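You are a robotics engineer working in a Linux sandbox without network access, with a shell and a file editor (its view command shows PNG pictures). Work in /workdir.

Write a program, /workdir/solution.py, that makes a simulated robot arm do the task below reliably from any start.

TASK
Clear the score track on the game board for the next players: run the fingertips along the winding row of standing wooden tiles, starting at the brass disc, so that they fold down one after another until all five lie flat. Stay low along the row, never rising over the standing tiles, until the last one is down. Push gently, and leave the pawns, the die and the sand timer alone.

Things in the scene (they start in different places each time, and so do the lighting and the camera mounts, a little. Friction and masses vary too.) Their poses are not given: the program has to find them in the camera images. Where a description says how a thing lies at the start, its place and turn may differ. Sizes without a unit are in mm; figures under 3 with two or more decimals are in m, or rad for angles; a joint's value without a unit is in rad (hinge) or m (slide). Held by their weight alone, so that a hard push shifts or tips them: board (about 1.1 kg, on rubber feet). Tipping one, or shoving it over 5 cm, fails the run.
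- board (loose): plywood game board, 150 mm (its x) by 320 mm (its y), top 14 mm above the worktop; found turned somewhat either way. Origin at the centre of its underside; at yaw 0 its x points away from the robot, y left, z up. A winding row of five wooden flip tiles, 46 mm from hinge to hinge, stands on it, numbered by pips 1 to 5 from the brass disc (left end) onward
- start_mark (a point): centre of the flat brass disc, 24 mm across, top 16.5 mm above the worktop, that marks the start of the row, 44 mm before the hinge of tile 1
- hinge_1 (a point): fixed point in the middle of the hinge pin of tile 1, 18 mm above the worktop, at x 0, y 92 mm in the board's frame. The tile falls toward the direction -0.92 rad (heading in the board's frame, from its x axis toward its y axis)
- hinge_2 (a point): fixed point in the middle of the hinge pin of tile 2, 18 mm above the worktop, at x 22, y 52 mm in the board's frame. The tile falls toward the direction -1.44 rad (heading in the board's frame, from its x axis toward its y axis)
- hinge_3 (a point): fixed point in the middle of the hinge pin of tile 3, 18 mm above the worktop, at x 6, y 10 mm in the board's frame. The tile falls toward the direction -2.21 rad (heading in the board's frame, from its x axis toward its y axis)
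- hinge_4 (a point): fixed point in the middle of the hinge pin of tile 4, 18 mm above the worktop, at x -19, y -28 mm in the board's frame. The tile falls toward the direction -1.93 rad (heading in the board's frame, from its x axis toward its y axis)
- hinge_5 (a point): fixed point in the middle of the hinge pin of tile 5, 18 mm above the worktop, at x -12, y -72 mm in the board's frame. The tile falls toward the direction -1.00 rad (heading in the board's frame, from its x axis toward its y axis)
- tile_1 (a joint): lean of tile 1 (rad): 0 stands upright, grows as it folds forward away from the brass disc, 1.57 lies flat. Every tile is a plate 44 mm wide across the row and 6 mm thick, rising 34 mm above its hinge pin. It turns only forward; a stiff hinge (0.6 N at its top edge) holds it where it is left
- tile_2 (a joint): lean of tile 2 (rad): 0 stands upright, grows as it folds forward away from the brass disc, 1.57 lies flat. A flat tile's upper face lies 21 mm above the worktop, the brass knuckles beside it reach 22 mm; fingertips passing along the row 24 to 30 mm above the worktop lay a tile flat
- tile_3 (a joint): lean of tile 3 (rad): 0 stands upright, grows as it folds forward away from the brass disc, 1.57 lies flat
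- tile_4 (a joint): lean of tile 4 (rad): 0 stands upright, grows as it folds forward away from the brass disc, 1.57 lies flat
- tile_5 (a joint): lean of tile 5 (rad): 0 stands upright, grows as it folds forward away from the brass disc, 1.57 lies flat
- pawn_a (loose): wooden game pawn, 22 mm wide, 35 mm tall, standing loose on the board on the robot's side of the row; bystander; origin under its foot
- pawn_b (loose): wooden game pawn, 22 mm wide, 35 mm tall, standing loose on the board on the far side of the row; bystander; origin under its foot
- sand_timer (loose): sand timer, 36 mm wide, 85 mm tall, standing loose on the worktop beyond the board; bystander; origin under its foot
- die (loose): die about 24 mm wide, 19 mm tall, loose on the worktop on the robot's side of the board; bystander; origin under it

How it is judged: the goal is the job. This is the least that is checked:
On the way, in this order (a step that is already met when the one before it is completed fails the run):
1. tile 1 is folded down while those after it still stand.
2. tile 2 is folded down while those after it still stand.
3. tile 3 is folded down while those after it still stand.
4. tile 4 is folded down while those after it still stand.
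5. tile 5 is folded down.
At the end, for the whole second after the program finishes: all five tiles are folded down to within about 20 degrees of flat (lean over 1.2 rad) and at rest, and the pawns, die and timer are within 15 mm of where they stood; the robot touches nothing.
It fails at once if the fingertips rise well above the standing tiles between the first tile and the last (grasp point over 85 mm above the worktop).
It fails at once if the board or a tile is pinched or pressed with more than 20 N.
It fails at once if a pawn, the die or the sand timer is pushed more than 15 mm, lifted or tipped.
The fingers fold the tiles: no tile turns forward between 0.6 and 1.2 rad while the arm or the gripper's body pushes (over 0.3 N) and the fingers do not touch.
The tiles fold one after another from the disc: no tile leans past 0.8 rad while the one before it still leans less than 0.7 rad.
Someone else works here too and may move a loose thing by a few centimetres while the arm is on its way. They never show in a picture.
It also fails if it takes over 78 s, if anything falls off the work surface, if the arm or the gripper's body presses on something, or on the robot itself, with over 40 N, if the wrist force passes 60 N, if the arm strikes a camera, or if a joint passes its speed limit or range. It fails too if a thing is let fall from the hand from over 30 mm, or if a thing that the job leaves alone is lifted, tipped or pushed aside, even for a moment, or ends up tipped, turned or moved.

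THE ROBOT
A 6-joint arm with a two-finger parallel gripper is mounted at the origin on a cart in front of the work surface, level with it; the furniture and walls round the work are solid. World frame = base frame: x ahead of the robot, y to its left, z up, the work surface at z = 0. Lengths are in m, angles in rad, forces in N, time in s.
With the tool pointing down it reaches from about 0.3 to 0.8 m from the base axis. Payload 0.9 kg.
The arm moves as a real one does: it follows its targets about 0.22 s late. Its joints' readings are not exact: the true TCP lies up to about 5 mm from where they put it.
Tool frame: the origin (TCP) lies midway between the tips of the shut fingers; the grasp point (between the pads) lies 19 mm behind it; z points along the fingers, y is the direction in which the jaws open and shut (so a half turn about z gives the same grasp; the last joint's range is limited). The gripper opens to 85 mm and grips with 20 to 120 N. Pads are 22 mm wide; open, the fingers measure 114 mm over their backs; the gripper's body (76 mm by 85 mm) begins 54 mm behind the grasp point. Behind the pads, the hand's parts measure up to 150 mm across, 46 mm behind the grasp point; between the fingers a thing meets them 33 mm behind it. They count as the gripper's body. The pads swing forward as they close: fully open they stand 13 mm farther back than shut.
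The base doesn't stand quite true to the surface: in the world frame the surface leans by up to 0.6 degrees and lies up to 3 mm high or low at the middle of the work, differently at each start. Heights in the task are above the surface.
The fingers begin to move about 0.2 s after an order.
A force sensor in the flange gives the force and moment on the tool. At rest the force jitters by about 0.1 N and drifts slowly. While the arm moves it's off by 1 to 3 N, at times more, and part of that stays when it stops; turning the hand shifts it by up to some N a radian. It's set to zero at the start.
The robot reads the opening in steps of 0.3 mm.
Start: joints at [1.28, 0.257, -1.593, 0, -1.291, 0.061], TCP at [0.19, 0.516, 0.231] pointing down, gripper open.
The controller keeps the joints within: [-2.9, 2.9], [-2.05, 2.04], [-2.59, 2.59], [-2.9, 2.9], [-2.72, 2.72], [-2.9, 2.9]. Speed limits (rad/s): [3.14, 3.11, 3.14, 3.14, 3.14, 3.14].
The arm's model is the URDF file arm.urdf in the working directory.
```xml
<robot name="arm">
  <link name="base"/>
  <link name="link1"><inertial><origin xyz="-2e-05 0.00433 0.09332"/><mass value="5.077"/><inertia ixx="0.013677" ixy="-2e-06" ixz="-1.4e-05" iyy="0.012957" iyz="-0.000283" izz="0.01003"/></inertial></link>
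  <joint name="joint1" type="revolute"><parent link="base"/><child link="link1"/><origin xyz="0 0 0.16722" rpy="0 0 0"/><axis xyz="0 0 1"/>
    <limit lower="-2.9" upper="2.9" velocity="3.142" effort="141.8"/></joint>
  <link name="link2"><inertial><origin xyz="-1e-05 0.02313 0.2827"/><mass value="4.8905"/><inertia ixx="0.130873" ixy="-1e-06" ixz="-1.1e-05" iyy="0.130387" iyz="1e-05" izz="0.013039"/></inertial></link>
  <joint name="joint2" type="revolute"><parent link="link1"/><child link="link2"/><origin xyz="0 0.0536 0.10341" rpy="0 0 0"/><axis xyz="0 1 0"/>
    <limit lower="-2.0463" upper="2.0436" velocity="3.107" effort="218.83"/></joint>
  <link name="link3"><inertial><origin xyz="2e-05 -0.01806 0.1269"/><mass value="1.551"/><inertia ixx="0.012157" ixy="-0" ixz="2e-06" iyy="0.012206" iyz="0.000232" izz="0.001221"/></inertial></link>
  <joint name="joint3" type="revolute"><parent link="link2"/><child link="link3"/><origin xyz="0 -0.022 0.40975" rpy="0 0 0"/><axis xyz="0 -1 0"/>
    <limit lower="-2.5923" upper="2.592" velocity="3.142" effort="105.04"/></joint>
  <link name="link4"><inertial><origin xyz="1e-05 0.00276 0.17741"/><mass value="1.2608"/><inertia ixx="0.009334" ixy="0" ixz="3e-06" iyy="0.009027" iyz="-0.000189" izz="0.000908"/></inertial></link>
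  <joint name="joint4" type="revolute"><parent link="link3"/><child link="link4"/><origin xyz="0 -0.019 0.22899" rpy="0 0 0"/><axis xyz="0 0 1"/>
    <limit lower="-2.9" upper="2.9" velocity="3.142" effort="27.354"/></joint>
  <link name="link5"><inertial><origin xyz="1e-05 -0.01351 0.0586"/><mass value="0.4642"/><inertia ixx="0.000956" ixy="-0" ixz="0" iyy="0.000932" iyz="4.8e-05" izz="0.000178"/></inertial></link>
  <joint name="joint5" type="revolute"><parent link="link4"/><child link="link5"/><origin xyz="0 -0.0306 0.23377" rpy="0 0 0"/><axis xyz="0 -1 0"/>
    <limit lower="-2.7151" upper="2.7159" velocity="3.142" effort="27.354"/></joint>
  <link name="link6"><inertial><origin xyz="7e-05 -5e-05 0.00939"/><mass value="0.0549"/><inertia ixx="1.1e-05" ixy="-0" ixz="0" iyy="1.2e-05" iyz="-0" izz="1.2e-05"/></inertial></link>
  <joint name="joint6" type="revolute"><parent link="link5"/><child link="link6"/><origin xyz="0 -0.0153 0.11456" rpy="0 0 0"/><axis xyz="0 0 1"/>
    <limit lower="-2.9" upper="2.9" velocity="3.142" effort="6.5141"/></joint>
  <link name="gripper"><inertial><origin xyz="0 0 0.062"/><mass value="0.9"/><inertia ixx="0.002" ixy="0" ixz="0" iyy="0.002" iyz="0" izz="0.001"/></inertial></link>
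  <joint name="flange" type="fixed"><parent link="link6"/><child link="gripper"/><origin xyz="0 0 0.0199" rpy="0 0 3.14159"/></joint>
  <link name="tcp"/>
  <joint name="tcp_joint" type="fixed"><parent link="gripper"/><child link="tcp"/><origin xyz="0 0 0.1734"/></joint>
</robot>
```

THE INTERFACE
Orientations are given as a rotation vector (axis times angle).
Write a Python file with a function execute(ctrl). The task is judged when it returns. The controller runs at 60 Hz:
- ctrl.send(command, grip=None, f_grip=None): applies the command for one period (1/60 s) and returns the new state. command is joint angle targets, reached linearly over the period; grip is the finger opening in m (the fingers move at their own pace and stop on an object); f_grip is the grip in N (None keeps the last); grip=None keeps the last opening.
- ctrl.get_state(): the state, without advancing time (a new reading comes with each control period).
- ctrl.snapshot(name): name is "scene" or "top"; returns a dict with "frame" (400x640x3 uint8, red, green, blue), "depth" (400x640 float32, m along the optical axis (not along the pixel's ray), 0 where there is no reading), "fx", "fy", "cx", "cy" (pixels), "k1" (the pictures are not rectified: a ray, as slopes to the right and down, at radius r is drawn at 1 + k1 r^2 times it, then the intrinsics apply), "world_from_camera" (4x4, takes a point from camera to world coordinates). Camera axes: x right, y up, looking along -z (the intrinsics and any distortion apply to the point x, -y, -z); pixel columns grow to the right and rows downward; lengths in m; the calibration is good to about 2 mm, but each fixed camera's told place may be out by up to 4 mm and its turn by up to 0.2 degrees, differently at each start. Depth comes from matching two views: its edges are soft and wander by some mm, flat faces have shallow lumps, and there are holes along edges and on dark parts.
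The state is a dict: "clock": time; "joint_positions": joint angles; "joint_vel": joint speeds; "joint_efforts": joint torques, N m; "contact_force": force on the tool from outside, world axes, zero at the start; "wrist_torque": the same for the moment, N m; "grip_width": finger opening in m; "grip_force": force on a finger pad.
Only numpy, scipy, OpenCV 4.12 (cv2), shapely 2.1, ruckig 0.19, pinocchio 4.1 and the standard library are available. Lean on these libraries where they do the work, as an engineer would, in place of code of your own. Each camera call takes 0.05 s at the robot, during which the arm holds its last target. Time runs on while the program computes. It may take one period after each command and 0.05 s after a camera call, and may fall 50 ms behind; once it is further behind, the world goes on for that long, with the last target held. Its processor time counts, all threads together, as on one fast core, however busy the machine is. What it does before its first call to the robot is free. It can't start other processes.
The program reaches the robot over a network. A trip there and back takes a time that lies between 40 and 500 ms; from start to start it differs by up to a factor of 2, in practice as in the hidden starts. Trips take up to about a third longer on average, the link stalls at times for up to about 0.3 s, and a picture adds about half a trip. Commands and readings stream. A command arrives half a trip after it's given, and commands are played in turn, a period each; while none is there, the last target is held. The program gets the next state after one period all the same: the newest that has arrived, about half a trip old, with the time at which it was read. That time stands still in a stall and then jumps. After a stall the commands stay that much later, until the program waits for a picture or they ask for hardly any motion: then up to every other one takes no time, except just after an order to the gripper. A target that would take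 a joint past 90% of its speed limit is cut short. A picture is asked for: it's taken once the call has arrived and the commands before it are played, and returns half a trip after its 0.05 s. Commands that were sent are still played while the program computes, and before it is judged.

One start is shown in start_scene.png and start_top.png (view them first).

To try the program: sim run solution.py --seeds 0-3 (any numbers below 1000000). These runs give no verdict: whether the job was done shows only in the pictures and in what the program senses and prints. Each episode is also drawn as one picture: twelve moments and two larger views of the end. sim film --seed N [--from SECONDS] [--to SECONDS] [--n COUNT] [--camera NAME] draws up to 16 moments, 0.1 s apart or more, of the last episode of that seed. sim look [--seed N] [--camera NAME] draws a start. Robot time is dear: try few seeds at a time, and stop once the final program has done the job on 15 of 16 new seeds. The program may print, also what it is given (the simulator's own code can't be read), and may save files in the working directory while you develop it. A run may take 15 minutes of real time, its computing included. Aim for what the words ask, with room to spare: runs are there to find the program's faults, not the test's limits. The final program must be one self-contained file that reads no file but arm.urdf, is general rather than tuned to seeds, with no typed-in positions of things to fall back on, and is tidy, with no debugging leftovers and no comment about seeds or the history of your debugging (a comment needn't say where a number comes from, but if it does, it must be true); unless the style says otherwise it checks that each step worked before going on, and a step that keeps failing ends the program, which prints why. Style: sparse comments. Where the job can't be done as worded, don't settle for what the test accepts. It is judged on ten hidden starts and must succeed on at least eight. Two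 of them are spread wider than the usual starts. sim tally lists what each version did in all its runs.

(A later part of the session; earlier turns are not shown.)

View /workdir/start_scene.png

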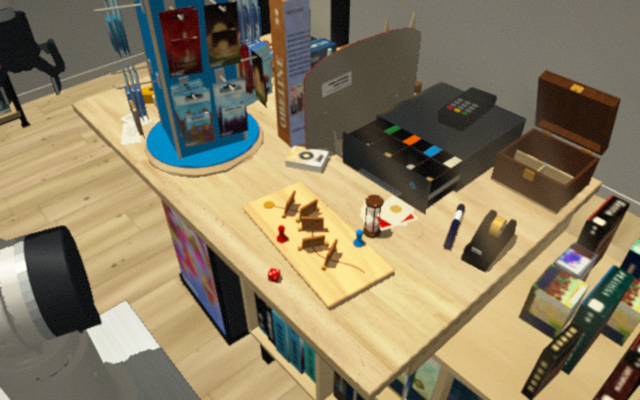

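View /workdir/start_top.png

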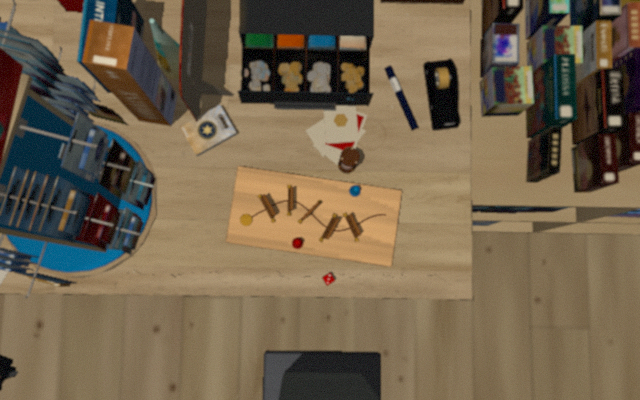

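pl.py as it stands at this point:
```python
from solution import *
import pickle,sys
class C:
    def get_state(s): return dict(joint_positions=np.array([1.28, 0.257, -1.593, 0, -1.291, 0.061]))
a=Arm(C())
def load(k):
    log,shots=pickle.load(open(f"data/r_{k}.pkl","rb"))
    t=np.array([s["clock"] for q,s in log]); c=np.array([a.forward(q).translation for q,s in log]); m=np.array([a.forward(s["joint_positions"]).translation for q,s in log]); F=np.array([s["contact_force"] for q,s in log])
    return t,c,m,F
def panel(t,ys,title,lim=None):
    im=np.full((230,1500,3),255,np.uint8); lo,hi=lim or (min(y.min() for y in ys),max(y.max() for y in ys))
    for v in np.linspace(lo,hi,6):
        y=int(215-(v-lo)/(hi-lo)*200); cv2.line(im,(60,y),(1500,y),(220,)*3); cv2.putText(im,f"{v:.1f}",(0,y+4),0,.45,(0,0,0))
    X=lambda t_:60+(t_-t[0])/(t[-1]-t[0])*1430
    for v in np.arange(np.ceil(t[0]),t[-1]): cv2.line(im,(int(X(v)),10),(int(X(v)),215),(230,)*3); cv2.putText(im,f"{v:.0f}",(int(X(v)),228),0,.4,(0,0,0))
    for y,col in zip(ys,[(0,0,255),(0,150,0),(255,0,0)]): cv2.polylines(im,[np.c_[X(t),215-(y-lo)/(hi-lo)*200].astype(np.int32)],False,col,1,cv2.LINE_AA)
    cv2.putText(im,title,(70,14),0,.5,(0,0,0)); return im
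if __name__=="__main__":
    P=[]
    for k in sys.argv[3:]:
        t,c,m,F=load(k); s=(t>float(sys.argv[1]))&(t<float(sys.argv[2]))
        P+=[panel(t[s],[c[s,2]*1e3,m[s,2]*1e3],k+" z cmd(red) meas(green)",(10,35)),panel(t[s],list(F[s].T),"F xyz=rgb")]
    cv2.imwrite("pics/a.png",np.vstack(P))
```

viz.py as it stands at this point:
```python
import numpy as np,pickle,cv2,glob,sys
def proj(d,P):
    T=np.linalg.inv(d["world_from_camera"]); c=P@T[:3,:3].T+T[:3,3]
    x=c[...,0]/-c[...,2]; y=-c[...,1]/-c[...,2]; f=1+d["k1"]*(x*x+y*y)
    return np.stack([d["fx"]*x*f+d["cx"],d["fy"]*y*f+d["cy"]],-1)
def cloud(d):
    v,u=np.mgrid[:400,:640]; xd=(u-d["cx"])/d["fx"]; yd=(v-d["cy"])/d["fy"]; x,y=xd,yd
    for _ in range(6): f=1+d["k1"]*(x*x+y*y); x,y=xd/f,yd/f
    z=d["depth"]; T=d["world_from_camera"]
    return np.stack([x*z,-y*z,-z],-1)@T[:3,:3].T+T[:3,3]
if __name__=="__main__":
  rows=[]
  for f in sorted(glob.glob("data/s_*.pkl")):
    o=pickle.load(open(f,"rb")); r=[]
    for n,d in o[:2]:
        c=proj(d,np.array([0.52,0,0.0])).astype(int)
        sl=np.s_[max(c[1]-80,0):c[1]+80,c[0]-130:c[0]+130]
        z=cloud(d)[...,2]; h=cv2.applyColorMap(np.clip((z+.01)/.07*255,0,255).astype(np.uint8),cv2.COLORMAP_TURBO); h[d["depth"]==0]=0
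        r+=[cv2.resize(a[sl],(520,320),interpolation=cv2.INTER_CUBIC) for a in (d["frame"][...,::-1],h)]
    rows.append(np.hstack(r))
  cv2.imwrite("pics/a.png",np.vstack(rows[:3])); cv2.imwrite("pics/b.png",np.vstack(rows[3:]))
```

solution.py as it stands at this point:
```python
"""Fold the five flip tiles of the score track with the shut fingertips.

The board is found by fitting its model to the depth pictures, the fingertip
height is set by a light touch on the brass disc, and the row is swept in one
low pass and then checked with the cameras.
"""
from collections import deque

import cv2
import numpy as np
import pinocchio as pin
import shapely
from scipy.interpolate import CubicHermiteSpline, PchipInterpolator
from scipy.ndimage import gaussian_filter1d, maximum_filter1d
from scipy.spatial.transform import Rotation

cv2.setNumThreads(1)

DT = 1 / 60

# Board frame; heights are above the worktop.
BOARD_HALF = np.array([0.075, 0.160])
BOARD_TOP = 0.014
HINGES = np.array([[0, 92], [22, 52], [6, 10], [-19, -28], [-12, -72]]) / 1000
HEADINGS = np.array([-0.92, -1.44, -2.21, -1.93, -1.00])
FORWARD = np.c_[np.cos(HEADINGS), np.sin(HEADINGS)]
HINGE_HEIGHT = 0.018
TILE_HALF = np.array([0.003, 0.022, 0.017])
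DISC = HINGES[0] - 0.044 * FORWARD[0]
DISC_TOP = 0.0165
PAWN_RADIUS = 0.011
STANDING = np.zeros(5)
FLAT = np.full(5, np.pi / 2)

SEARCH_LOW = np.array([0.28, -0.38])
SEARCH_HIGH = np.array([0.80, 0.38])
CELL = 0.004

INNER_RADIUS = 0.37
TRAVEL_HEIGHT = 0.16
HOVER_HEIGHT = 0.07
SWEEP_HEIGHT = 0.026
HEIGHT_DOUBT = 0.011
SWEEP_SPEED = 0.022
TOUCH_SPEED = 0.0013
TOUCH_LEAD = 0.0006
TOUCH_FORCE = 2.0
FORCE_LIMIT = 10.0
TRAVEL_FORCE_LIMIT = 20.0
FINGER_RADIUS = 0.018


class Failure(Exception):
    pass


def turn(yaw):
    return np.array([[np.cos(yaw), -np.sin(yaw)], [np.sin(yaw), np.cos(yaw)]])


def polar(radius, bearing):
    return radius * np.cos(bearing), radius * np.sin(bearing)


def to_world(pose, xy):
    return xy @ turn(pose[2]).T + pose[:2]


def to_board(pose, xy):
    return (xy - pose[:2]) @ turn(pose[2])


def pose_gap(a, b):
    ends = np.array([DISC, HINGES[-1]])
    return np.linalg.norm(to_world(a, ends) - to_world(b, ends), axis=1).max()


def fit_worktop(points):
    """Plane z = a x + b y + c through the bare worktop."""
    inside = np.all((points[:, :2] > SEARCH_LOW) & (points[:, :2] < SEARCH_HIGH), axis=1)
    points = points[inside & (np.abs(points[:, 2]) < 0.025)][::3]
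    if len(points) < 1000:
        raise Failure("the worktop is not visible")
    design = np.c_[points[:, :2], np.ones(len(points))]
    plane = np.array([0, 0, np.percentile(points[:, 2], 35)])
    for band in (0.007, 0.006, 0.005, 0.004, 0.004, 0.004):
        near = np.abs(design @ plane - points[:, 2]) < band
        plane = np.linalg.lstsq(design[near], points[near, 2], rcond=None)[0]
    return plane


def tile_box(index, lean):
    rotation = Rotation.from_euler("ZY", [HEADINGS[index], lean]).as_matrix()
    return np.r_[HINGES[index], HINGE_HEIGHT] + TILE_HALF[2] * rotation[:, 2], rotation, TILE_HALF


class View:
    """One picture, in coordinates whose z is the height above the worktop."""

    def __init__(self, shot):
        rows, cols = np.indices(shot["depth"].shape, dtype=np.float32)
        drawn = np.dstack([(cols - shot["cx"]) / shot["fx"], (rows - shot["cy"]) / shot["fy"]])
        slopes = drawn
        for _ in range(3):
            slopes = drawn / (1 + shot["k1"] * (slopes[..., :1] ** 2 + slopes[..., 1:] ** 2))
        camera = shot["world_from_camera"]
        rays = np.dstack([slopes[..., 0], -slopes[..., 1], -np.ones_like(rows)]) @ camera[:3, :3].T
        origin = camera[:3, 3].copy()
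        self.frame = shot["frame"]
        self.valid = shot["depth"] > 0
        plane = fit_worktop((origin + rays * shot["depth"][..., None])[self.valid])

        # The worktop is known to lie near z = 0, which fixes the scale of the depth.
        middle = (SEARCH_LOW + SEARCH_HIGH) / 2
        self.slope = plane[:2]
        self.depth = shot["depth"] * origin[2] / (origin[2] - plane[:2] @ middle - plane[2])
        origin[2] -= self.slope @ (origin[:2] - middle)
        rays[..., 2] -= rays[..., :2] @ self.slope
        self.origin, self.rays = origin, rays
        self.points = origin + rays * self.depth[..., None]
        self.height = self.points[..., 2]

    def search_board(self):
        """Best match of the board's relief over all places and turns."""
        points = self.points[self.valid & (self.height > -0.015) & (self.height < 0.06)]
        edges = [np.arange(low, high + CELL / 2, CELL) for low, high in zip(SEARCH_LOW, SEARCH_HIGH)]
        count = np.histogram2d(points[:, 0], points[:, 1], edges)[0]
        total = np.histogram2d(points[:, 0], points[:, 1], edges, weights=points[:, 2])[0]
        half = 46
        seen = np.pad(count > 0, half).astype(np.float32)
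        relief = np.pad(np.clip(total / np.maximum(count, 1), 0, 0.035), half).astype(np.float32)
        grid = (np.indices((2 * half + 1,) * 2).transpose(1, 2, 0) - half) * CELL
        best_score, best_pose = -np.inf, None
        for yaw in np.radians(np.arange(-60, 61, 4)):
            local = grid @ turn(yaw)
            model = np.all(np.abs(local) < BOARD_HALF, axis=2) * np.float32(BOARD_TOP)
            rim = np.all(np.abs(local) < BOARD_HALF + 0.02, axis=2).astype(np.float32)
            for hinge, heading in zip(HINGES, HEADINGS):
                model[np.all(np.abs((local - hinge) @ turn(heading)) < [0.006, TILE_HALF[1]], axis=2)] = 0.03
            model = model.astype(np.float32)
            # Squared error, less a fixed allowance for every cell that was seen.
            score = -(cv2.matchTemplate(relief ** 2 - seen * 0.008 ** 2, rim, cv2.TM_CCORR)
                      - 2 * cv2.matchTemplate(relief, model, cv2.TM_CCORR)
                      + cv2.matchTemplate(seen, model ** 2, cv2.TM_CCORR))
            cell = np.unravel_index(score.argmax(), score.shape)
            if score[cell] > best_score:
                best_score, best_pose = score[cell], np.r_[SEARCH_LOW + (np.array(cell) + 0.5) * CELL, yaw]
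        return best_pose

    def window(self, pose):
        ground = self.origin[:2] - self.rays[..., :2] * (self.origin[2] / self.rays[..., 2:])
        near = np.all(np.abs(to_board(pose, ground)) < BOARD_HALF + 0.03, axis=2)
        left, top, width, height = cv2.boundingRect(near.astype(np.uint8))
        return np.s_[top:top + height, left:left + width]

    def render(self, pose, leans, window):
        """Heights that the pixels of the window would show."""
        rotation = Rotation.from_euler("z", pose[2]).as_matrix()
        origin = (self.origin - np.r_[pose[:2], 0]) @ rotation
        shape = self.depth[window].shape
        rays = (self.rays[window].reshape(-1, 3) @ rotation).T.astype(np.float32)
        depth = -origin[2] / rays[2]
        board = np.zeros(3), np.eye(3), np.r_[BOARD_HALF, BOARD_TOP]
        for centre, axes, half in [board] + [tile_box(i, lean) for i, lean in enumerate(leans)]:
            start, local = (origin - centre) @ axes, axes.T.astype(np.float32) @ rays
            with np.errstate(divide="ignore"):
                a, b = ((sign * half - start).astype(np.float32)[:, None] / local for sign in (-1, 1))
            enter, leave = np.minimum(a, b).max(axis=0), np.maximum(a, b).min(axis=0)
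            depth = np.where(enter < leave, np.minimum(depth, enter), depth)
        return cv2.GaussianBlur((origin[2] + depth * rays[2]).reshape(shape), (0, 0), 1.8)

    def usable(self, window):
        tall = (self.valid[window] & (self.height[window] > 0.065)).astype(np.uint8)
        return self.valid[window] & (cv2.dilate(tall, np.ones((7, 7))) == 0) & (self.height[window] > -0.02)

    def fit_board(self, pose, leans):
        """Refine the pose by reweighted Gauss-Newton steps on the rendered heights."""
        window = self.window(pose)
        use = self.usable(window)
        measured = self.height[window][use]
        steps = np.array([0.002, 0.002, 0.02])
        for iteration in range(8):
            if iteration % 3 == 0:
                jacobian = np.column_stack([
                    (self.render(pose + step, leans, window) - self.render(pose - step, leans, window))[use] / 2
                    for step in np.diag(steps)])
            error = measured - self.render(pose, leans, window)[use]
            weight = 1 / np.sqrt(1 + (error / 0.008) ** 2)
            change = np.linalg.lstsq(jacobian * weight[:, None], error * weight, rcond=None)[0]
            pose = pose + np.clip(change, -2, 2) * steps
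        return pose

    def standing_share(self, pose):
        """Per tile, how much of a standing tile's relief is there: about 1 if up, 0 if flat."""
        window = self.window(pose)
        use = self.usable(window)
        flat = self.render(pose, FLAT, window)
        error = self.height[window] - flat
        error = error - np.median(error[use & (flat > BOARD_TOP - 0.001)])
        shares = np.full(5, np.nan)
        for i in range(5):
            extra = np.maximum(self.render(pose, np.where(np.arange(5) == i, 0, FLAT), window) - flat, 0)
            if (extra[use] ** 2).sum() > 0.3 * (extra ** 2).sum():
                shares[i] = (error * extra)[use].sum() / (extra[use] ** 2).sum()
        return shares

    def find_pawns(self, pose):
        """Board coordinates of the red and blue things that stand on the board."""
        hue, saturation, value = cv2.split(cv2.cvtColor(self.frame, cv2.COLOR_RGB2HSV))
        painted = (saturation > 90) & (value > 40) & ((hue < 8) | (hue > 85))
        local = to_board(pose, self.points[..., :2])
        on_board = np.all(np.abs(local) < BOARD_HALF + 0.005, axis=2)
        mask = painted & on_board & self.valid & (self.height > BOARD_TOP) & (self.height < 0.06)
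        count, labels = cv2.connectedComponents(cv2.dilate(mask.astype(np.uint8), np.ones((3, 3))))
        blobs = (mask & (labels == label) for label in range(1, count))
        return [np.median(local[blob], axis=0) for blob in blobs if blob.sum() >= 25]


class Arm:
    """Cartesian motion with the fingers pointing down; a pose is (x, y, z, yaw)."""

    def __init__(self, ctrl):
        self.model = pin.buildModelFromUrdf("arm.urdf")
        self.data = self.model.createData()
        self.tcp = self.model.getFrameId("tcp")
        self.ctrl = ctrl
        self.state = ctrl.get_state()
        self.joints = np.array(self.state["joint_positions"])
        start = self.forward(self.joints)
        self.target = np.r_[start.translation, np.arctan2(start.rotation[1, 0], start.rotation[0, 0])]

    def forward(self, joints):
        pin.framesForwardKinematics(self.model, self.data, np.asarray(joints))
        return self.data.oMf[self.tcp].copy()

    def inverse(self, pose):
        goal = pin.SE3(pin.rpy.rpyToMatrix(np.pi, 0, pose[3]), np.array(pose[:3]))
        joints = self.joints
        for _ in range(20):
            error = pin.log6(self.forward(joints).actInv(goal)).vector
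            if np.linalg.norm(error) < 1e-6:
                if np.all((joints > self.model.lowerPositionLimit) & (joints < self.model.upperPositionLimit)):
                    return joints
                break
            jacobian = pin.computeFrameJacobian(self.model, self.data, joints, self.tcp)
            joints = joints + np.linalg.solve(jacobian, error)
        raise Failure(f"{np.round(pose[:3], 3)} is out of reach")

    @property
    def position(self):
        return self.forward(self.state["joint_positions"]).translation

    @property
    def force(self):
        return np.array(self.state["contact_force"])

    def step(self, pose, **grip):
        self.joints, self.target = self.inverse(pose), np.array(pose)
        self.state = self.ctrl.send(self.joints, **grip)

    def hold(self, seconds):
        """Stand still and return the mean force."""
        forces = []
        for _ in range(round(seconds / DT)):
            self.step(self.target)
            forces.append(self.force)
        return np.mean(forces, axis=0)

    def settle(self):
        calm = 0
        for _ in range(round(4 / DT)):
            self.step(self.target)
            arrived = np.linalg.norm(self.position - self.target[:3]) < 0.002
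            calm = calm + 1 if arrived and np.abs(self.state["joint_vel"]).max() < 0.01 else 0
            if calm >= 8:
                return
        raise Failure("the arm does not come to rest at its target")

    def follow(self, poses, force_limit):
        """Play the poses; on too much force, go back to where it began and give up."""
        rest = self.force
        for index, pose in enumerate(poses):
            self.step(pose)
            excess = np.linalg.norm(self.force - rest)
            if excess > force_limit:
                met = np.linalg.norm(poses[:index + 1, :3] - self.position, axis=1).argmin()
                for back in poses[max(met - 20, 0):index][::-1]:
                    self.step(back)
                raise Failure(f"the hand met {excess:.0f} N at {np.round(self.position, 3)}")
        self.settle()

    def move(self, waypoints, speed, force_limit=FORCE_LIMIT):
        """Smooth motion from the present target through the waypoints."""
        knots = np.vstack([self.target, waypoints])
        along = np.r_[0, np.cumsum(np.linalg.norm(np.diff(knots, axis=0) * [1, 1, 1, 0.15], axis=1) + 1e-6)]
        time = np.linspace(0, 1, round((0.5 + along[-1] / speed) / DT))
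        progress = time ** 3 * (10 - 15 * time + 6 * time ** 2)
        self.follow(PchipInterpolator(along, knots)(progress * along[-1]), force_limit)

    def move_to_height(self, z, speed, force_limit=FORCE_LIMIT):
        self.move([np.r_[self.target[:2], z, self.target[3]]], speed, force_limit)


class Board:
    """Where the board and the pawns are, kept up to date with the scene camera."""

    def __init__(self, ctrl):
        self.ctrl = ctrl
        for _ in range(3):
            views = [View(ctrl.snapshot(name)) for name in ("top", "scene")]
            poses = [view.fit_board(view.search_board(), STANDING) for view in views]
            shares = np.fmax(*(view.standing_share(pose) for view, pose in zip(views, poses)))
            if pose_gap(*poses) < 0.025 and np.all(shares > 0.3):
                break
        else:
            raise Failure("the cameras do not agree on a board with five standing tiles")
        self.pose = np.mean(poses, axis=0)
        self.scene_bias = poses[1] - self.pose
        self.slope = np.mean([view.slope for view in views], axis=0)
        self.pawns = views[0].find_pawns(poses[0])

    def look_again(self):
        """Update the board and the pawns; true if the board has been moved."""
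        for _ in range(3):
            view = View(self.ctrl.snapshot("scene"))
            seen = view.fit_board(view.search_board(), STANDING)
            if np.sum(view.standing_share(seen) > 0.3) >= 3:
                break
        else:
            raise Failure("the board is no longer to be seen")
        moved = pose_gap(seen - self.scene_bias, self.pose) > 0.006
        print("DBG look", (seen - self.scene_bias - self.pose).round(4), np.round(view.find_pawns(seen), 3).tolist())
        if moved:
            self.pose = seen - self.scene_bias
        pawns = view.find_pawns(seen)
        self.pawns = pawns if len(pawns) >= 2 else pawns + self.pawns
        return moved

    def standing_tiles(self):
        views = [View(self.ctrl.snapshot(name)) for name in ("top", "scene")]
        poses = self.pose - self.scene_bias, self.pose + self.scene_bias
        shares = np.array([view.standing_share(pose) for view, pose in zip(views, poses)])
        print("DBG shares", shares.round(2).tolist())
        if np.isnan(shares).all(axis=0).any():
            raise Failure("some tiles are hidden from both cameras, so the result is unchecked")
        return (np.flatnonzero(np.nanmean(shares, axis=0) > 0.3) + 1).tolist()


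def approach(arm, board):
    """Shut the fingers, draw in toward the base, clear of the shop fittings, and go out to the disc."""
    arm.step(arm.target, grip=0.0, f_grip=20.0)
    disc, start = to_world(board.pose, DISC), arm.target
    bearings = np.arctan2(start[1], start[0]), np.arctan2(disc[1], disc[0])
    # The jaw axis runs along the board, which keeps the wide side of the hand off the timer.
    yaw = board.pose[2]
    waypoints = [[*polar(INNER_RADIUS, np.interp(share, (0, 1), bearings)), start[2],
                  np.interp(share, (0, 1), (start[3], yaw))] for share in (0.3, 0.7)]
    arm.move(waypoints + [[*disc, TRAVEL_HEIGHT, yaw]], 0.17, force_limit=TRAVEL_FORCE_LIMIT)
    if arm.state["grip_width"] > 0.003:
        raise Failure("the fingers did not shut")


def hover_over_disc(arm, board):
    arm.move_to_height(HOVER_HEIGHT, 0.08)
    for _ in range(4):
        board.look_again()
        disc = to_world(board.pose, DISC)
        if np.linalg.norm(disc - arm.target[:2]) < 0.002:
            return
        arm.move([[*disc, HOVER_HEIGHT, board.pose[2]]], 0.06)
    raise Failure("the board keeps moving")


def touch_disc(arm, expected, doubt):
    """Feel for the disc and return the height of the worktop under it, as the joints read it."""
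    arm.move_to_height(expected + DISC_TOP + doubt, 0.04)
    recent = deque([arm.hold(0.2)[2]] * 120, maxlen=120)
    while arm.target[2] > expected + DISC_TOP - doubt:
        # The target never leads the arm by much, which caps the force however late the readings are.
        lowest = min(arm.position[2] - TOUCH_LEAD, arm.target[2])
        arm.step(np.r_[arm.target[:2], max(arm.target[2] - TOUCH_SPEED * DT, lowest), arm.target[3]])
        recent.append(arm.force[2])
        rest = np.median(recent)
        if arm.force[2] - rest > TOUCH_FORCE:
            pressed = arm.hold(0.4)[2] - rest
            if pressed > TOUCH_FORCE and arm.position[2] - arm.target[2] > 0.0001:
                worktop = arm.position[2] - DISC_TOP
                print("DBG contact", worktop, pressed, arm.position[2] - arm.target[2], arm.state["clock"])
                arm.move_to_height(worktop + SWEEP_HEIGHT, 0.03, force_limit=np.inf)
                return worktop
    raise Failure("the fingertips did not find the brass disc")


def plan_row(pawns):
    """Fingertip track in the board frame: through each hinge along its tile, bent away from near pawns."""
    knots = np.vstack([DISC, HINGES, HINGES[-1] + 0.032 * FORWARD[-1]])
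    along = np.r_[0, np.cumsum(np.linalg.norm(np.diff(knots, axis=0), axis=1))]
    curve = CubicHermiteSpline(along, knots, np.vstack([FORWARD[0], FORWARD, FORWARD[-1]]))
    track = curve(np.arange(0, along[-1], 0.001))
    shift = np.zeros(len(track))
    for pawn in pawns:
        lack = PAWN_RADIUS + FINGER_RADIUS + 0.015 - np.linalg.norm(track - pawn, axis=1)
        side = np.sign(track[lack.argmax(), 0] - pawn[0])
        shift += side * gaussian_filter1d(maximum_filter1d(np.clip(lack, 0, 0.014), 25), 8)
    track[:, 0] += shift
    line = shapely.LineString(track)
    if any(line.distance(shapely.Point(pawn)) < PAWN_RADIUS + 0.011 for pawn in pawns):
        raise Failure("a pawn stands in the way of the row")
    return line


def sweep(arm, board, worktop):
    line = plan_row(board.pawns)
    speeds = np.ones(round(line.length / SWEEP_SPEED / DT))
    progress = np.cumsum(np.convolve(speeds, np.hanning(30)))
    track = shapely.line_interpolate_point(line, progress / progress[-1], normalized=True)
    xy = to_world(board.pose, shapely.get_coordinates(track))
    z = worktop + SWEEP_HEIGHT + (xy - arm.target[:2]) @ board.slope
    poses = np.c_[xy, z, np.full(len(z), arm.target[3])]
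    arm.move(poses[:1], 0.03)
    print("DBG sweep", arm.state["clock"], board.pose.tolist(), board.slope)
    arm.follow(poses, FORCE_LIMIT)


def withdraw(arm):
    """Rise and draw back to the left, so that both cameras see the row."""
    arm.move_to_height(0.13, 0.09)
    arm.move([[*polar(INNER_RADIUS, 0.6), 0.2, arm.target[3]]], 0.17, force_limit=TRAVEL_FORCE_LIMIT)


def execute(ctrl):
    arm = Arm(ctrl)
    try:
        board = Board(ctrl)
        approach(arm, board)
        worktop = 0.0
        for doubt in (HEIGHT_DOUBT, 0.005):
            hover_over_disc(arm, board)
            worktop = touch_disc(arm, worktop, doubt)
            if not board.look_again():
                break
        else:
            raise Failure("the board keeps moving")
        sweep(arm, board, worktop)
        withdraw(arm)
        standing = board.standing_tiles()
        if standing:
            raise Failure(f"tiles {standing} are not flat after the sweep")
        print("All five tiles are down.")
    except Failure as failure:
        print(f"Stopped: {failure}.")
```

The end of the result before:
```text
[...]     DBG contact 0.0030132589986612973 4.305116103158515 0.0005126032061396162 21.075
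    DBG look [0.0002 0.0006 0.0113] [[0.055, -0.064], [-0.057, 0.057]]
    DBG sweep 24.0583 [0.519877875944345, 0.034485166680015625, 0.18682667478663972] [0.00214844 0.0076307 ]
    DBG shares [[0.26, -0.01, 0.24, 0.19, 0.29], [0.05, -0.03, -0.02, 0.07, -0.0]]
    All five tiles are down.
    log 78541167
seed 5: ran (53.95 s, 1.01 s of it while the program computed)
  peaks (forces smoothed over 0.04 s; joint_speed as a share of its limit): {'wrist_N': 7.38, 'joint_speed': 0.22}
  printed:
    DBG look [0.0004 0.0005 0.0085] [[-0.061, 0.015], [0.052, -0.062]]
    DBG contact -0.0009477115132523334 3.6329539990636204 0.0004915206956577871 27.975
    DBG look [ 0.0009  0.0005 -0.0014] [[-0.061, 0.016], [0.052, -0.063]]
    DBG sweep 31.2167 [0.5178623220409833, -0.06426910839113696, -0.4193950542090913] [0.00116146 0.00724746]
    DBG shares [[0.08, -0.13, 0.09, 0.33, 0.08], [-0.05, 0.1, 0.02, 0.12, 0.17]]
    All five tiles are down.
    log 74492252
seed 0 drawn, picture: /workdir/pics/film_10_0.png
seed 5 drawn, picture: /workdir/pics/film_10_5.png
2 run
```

```bash
cd /workdir; python3 pl.py 18 47 78541167 74492252; cat > endv.py <<'E'
from solution import *
import viz,pickle,sys
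rows=[]
for k in sys.argv[1:]:
    log,shots=pickle.load(open(f"data/r_{k}.pkl","rb")); v=View(shots[1][1]); p=v.search_board(); r=[]
    for n,d in (shots[-3],shots[-2],shots[-1]):
        cc=viz.proj(d,np.r_[p[:2],0]).astype(int); o0=cc-[100,75]
        r.append(cv2.resize(d["frame"][o0[1]:o0[1]+130,o0[0]:o0[0]+200,::-1],None,fx=3,fy=3,interpolation=cv2.INTER_CUBIC))
    rows.append(np.hstack(r))
cv2.imwrite("pics/b.png",np.vstack(rows))
E
python3 endv.py 78541167 74492252
```

View /workdir/pics/a.png

View /workdir/pics/b.png

View /workdir/pics/film_10_5.png

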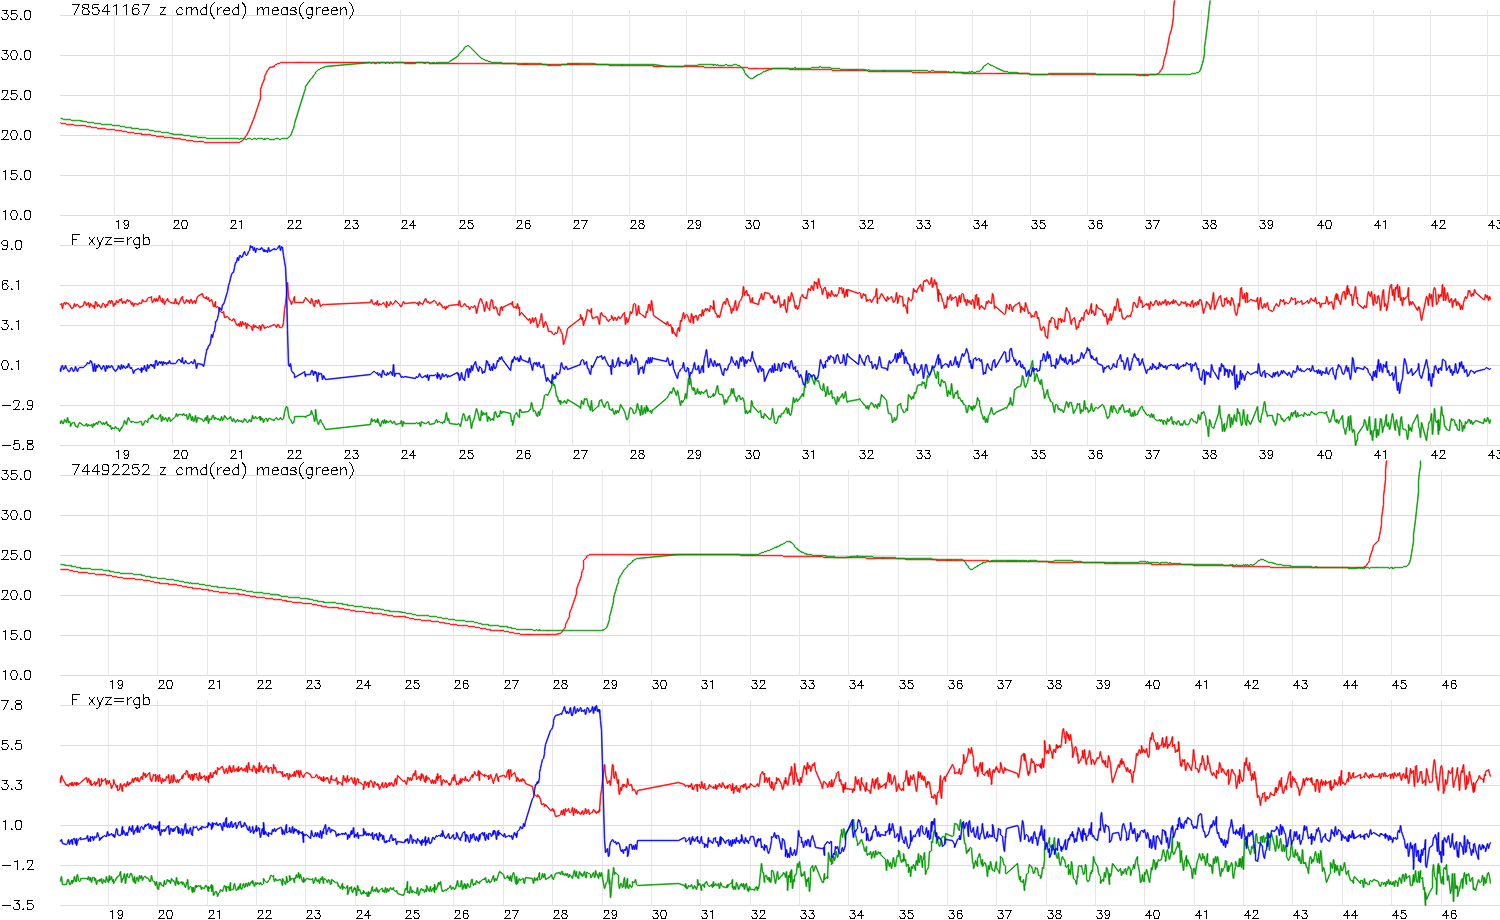

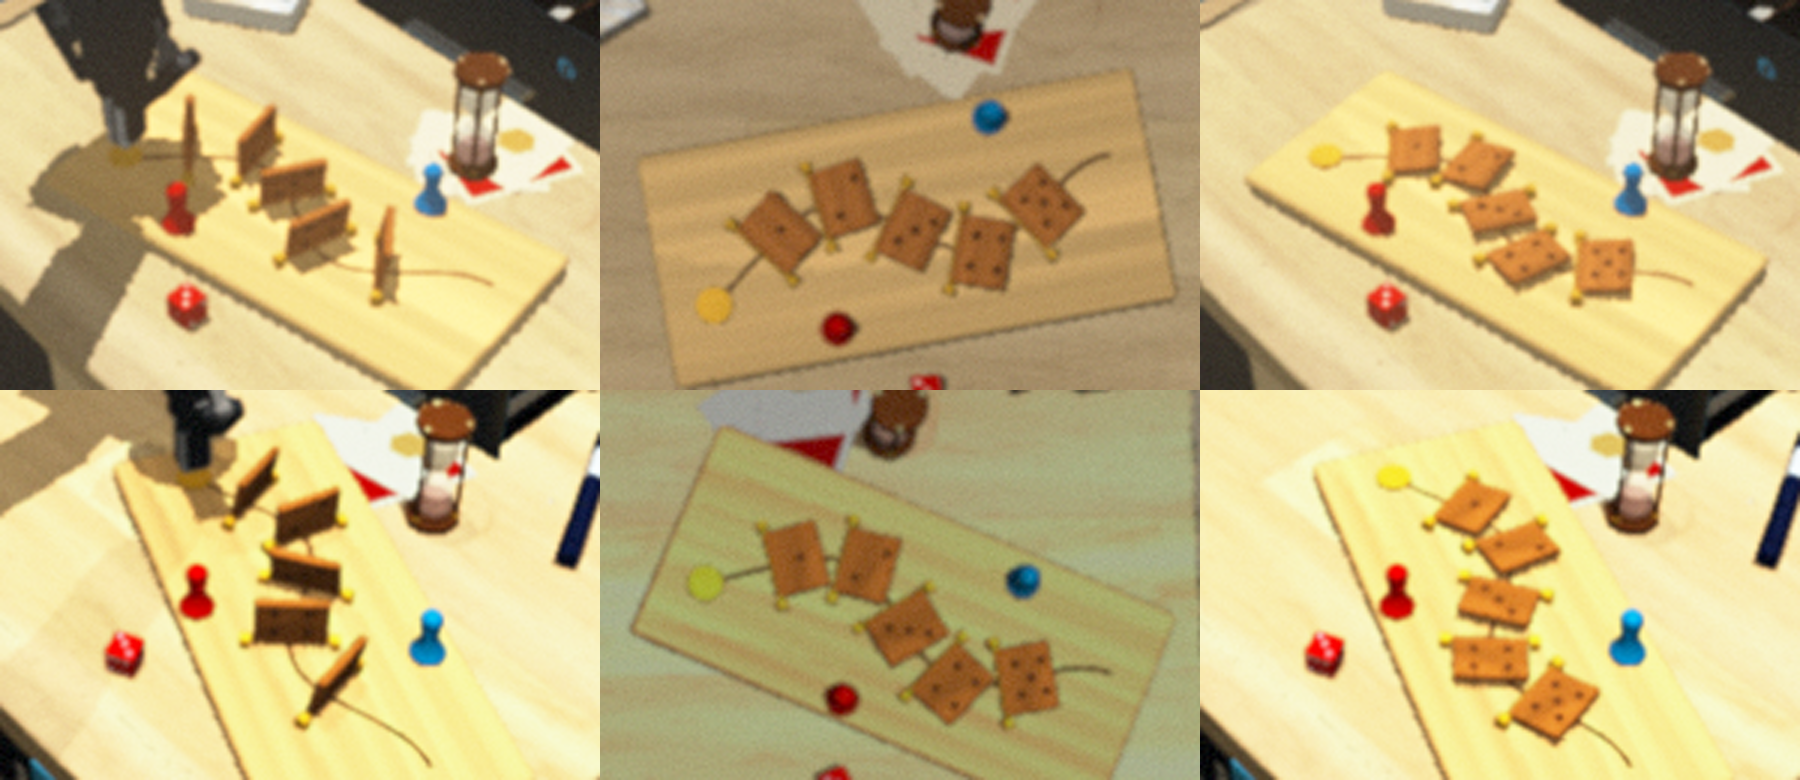

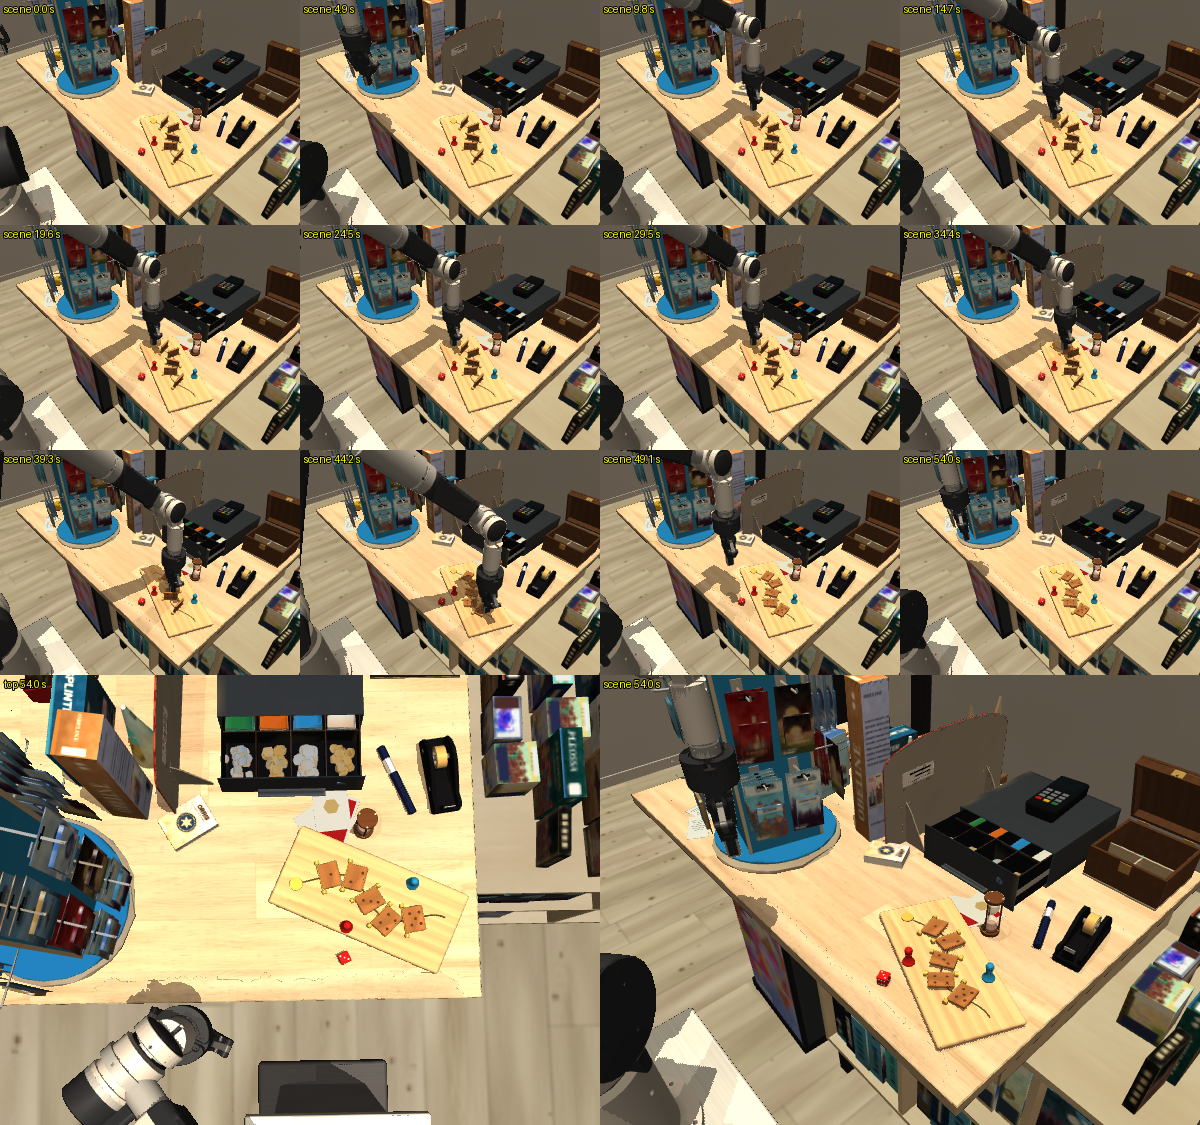

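```bash
cd /workdir; python3 - <<'E'
s=open('solution.py').read()
a=s.index("    def standing_share"); b=s.index("class Arm")
s=s[:a]+'''    def lean_misfit(self, pose, leans):
        """Misfit per tile and trial lean, with the other tiles at the given leans; zeros for a hidden tile."""
        window = self.window(pose)
        use = self.usable(window)
        expected = self.render(pose, leans, window)
        on_board = use & (np.abs(expected - BOARD_TOP) < 0.0005)
        misfit = np.zeros((5, len(TRIAL_LEANS)))
        if not on_board.any():
            return misfit
        measured = self.height[window] - np.median((self.height[window] - expected)[on_board])
        for i in range(5):
            trials = np.array([self.render(pose, np.where(np.arange(5) == i, lean, leans), window)
                               for lean in TRIAL_LEANS])
            telling = np.ptp(trials, axis=0) > 0.002
            if use[telling].sum() > 0.5 * telling.sum():
                misfit[i] = np.log1p(((trials - measured)[:, use & telling] / 0.008) ** 2).sum(axis=1)
        return misfit

    def find_pawns(self, pose):
        """Board coordinates of the pawns in sight, by colour."""
        hue, saturation, value = cv2.split(cv2.cvtColor(self.frame, cv2.COLOR_RGB2HSV))
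        local = to_board(pose, self.points[..., :2])
        on_board = np.all(np.abs(local) < BOARD_HALF, axis=2) & (self.height > BOARD_TOP) & (self.height < 0.06)
        painted = on_board & self.valid & (saturation > 90) & (value > 40)
        pawns = {}
        for colour, tint in (("red", (hue < 8) | (hue > 165)), ("blue", (hue > 85) & (hue < 130))):
            mask = painted & tint
            labels = cv2.connectedComponents(cv2.dilate(mask.astype(np.uint8), np.ones((3, 3))))[1]
            sizes = np.bincount(labels[mask], minlength=1)
            if sizes.max() >= 25:
                pawns[colour] = np.median(local[mask & (labels == sizes.argmax())], axis=0)
        return pawns


def best_leans(misfit):
    return np.where(misfit.any(axis=1), TRIAL_LEANS[misfit.argmin(axis=1)], np.nan)


'''+s[b:]
s=s.replace("FLAT = np.full(5, np.pi / 2)\n","FOLDED = np.full(5, 1.45)\nTRIAL_LEANS = np.array([0, 0.4, 0.8, 1.0, 1.15, 1.25, 1.35, 1.45, 1.57])\n")
open('solution.py','w').write(s)
E
cat > t2.py <<'E'
from solution import *
import pickle,glob,time,sys
np.set_printoptions(precision=3,suppress=True,linewidth=200)
for f in sorted(glob.glob("data/r_*.pkl")):
    log,shots=pickle.load(open(f,"rb")); P={}; M=0
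    for k,(n,d) in enumerate(shots):
        v=View(d); end=k>=len(shots)-2 and len(shots)>4
        p=v.fit_board(P[n],FOLDED) if end else v.fit_board(v.search_board(),STANDING)
        t=time.process_time(); m=v.lean_misfit(p,FOLDED if end else STANDING); t=time.process_time()-t
        if end: M=M+m
        print(f[-12:-4],n[:3],p,best_leans(m),v.find_pawns(p),round(t,2)); P[n]=p
    if end: print(best_leans(M))
E
OMP_NUM_THREADS=1 python3 t2.py
```

```text
73818445 top [ 0.514 -0.069  0.224] [0. 0. 0. 0. 0.] {'red': array([-0.06 ,  0.024]), 'blue': array([ 0.058, -0.109])} 0.1
73818445 sce [ 0.516 -0.072  0.263] [0. 0. 0. 0. 0.] {'red': array([-0.061,  0.023]), 'blue': array([ 0.053, -0.117])} 0.1
73818445 sce [ 0.516 -0.072  0.247] [0.  0.  0.  0.4 0. ] {'red': array([-0.06 ,  0.023]), 'blue': array([ 0.055, -0.115])} 0.1
74492252 top [ 0.517 -0.065 -0.423] [0.4 0.  0.  0.  0. ] {'red': array([-0.064,  0.02 ]), 'blue': array([ 0.052, -0.056])} 0.1
74492252 sce [ 0.518 -0.064 -0.416] [0.  0.  0.4 0.  0. ] {'red': array([-0.061,  0.015]), 'blue': array([ 0.053, -0.061])} 0.09
74492252 sce [ 0.519 -0.063 -0.408] [0.  0.  0.4 0.  0. ] {'red': array([-0.061,  0.015]), 'blue': array([ 0.052, -0.062])} 0.09
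74492252 sce [ 0.519 -0.063 -0.418] [0.4 0.  0.4 0.  0. ] {'red': array([-0.061,  0.016]), 'blue': array([ 0.052, -0.063])} 0.09
74492252 top [ 0.52  -0.062 -0.416] [1.57 1.57 1.45 1.35 1.35] {'red': array([-0.063,  0.017]), 'blue': array([ 0.051, -0.06 ])} 0.1
74492252 sce [ 0.52  -0.061 -0.423] [1.45 1.45 1.35 1.35 1.45] {'red': array([-0.061,  0.013]), 'blue': array([ 0.053, -0.063])} 0.09
[1.57 1.57 1.35 1.35 1.45]
78541167 top [0.52  0.034 0.181] [0. 0. 0. 0. 0.] {'red': array([-0.057,  0.058]), 'blue': array([ 0.055, -0.06 ])} 0.08
78541167 sce [0.519 0.035 0.193] [0. 0. 0. 0. 0.] {'red': array([-0.057,  0.057]), 'blue': array([ 0.056, -0.062])} 0.09
78541167 sce [0.519 0.036 0.2  ] [0.  0.  0.4 0.  0. ] {'red': array([-0.057,  0.056]), 'blue': array([ 0.056, -0.063])} 0.09
78541167 sce [0.519 0.036 0.204] [0.  0.  0.4 0.  0. ] {'red': array([-0.057,  0.057]), 'blue': array([ 0.055, -0.064])} 0.09
78541167 top [0.52  0.036 0.167] [1.35 1.45 1.35 1.35 1.45] {'red': array([-0.057,  0.053]), 'blue': array([ 0.059, -0.063])} 0.09
78541167 sce [0.519 0.038 0.187] [1.45 1.57 1.45 1.35 1.45] {'red': array([-0.057,  0.054]), 'blue': array([ 0.057, -0.064])} 0.09
[1.35 1.57 1.45 1.35 1.45]
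```

```bash
cd /workdir; python3 - <<'E'
s=open('solution.py').read()
a=s.index("class Board"); b=s.index("def approach")
s=s[:a]+'''class Board:
    """Where the board and the pawns are, kept up to date with the scene camera."""

    def __init__(self, ctrl):
        self.ctrl = ctrl
        for _ in range(3):
            views = [View(ctrl.snapshot(name)) for name in CAMERAS]
            poses = [view.fit_board(view.search_board(), STANDING) for view in views]
            leans = best_leans(sum(view.lean_misfit(pose, STANDING) for view, pose in zip(views, poses)))
            if pose_gap(*poses) < 0.025 and np.all(leans < 0.9):
                break
        else:
            raise Failure("the cameras do not agree on a board with five standing tiles")
        self.pose = np.mean(poses, axis=0)
        self.bias = {name: pose - self.pose for name, pose in zip(CAMERAS, poses)}
        self.slope = np.mean([view.slope for view in views], axis=0)
        self.pawns = views[0].find_pawns(poses[0]) | views[1].find_pawns(poses[1])
        print(f"Board at x, y, yaw = {self.pose.round(3)}.")

    def look_again(self):
        """Update the board and the pawns; true if the board has been moved."""
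        for _ in range(3):
            view = View(self.ctrl.snapshot("scene"))
            seen = view.fit_board(view.search_board(), STANDING)
            if np.sum(best_leans(view.lean_misfit(seen, STANDING)) < 0.9) >= 4:
                break
        else:
            raise Failure("the row of tiles is no longer to be seen")
        self.pawns |= view.find_pawns(seen)
        pose = seen - self.bias["scene"]
        moved = pose_gap(pose, self.pose) > 0.006
        if moved:
            self.pose = pose
            print(f"The board has been moved to {pose.round(3)}.")
        return moved

    def unfolded_tiles(self):
        """Numbers of the tiles that do not look flat, pooling more pictures while in doubt."""
        misfit = 0
        for _ in range(2):
            for name in CAMERAS:
                view = View(self.ctrl.snapshot(name))
                misfit = misfit + view.lean_misfit(view.fit_board(self.pose + self.bias[name], FOLDED), FOLDED)
            leans = best_leans(misfit)
            if np.all(leans > FLAT_LEAN):
                break
        print(f"Tile leans seen: {leans} rad.")
        return (np.flatnonzero(~(leans > FLAT_LEAN)) + 1).tolist()


'''+s[b:]
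s=s.replace("STANDING = np.zeros(5)\n","FLAT_LEAN = 1.2\nSTANDING = np.zeros(5)\n").replace("SEARCH_LOW =",'CAMERAS = ("top", "scene")\nSEARCH_LOW =',1)
s=s.replace("HEIGHT_DOUBT = 0.011","HEIGHT_DOUBT = 0.010").replace("FINGER_RADIUS = 0.018\n","FINGER_RADIUS = 0.018\nLAST_RETRY_TIME = 48.0\n")
s=s.replace('''                print("DBG contact", worktop, pressed, arm.position[2] - arm.target[2], arm.state["clock"])\n''','''                print(f"Touched the disc; the worktop reads {worktop * 1000:+.1f} mm.")\n''')
s=s.replace('''    print("DBG sweep", arm.state["clock"], board.pose.tolist(), board.slope)\n''','')
s=s.replace("while arm.target[2] > expected + DISC_TOP - doubt:","while arm.position[2] > expected + DISC_TOP - doubt:\n        if arm.state[\"clock\"] > LAST_TOUCH_TIME:\n            break")
s=s.replace("LAST_RETRY_TIME","LAST_TOUCH_TIME = 60.0\nLAST_RETRY_TIME",1)
s=s.replace('''    while arm.position[2] > expected + DISC_TOP - doubt:
        if arm.state["clock"] > LAST_TOUCH_TIME:
            break''','''    while arm.position[2] > expected + DISC_TOP - doubt and arm.state["clock"] < LAST_TOUCH_TIME:''')
s=s.replace('''    raise Failure("the fingertips did not find the brass disc")''','''    arm.move_to_height(HOVER_HEIGHT, 0.04, force_limit=np.inf)
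    raise Failure("the fingertips did not find the brass disc")''')
a=s.index("def sweep")
s=s[:a]+'''def sweep(arm, board, height):
    """One pass along the row, parallel to the worktop, from the given height at the disc."""
    line = plan_row(board.pawns.values())
    speeds = np.convolve(np.ones(round(line.length / SWEEP_SPEED / DT)), np.hanning(30))
    track = shapely.line_interpolate_point(line, np.cumsum(speeds) / speeds.sum(), normalized=True)
    xy = to_world(board.pose, shapely.get_coordinates(track))
    poses = np.c_[xy, height + (xy - xy[0]) @ board.slope, np.full(len(xy), arm.target[3])]
    arm.move(poses[:1], 0.04)
    arm.follow(poses, FORCE_LIMIT)


def withdraw(arm):
    """Rise and draw back to the left, so that both cameras see the row."""
    arm.move_to_height(0.13, 0.1)
    arm.move([[*polar(INNER_RADIUS, 0.6), 0.2, arm.target[3]]], 0.2, TRAVEL_FORCE_LIMIT)


def find_start(arm, board):
    """Bring the fingertips to the disc and return the height at which to sweep."""
    worktop = 0.0
    for doubt in (HEIGHT_DOUBT, 0.005):
        hover_over_disc(arm, board)
        worktop = touch_disc(arm, worktop, doubt)
        if not board.look_again():
            return worktop + SWEEP_HEIGHT
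    raise Failure("the board keeps moving")


def clear_track(arm, board):
    approach(arm, board)
    height = find_start(arm, board)
    sweep(arm, board, height)
    withdraw(arm)
    left = board.unfolded_tiles()
    if left and arm.state["clock"] < LAST_RETRY_TIME:
        arm.move([[*to_world(board.pose, DISC), 0.13, board.pose[2]]], 0.2, TRAVEL_FORCE_LIMIT)
        sweep(arm, board, height - 0.0015)
        withdraw(arm)
        left = board.unfolded_tiles()
    if left:
        raise Failure(f"tiles {left} are not seen to lie flat")


def execute(ctrl):
    try:
        clear_track(Arm(ctrl), Board(ctrl))
        print("All five tiles are down.")
    except Failure as failure:
        print(f"Stopped: {failure}.")
'''
s=s.replace("0.17, force_limit=TRAVEL_FORCE_LIMIT","0.2, TRAVEL_FORCE_LIMIT")
open('solution.py','w').write(s)
E
cat solution.py wrap_tail.py > dev.py; sim run dev.py --seeds 10-15
```

```text
seed 10: ran (50.1 s, 1.47 s of it while the program computed)
  peaks (forces smoothed over 0.04 s; joint_speed as a share of its limit): {'wrist_N': 7.8, 'joint_speed': 0.26}
  printed:
    Board at x, y, yaw = [ 0.533 -0.046 -0.309].
    Touched the disc; the worktop reads +1.3 mm.
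    Tile leans seen: [1.57 1.57 1.45 1.35 1.45] rad.
    All five tiles are down.
    log 81068003
seed 11: ran (54.12 s, 1.51 s of it while the program computed)
  peaks (forces smoothed over 0.04 s; joint_speed as a share of its limit): {'wrist_N': 8.95, 'joint_speed': 0.25}
  printed:
    Board at x, y, yaw = [ 0.529 -0.035 -0.048].
    Touched the disc; the worktop reads -3.0 mm.
    Tile leans seen: [1.45 1.45 1.45 1.45 1.45] rad.
    All five tiles are down.
    log 78793402
seed 12: ran (45.99 s, 1.52 s of it while the program computed)
  peaks (forces smoothed over 0.04 s; joint_speed as a share of its limit): {'wrist_N': 7.7, 'joint_speed': 0.25}
  printed:
    Board at x, y, yaw = [ 0.512  0.003 -0.4  ].
    Touched the disc; the worktop reads +0.9 mm.
    Tile leans seen: [1.45 1.57 1.45 1.45 1.45] rad.
    All five tiles are down.
    log 76673944
seed 13: ran (50.83 s, 1.48 s of it while the program computed)
  peaks (forces smoothed over 0.04 s; joint_speed as a share of its limit): {'wrist_N': 8.12, 'joint_speed': 0.27}
  printed:
    Board at x, y, yaw = [0.552 0.113 0.372].
    Touched the disc; the worktop reads +0.7 mm.
    Tile leans seen: [1.57 1.57 1.45 1.45 1.35] rad.
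    All five tiles are down.
    log 77082051
seed 14: ran (49.53 s, 1.5 s of it while the program computed)
  peaks (forces smoothed over 0.04 s; joint_speed as a share of its limit): {'wrist_N': 10.25, 'joint_speed': 0.27}
  printed:
    Board at x, y, yaw = [0.511 0.009 0.596].
    Touched the disc; the worktop reads -0.9 mm.
    Tile leans seen: [1.45 1.45 1.45 1.57 1.45] rad.
    All five tiles are down.
    log 80304337
seed 15: ran (53.67 s, 1.57 s of it while the program computed)
  peaks (forces smoothed over 0.04 s; joint_speed as a share of its limit): {'wrist_N': 7.72, 'joint_speed': 0.26}
  printed:
    Board at x, y, yaw = [ 0.512 -0.049 -0.291].
    Touched the disc; the worktop reads -2.4 mm.
    Tile leans seen: [1.57 1.57 1.57 1.35 1.45] rad.
    All five tiles are down.
    log 79312912
seed 10 drawn, picture: /workdir/pics/film_16_10.png
seed 11 drawn, picture: /workdir/pics/film_16_11.png
seed 12 drawn, picture: /workdir/pics/film_16_12.png
seed 13 drawn, picture: /workdir/pics/film_16_13.png
seed 14 drawn, picture: /workdir/pics/film_16_14.png
seed 15 drawn, picture: /workdir/pics/film_16_15.png
6 run
```

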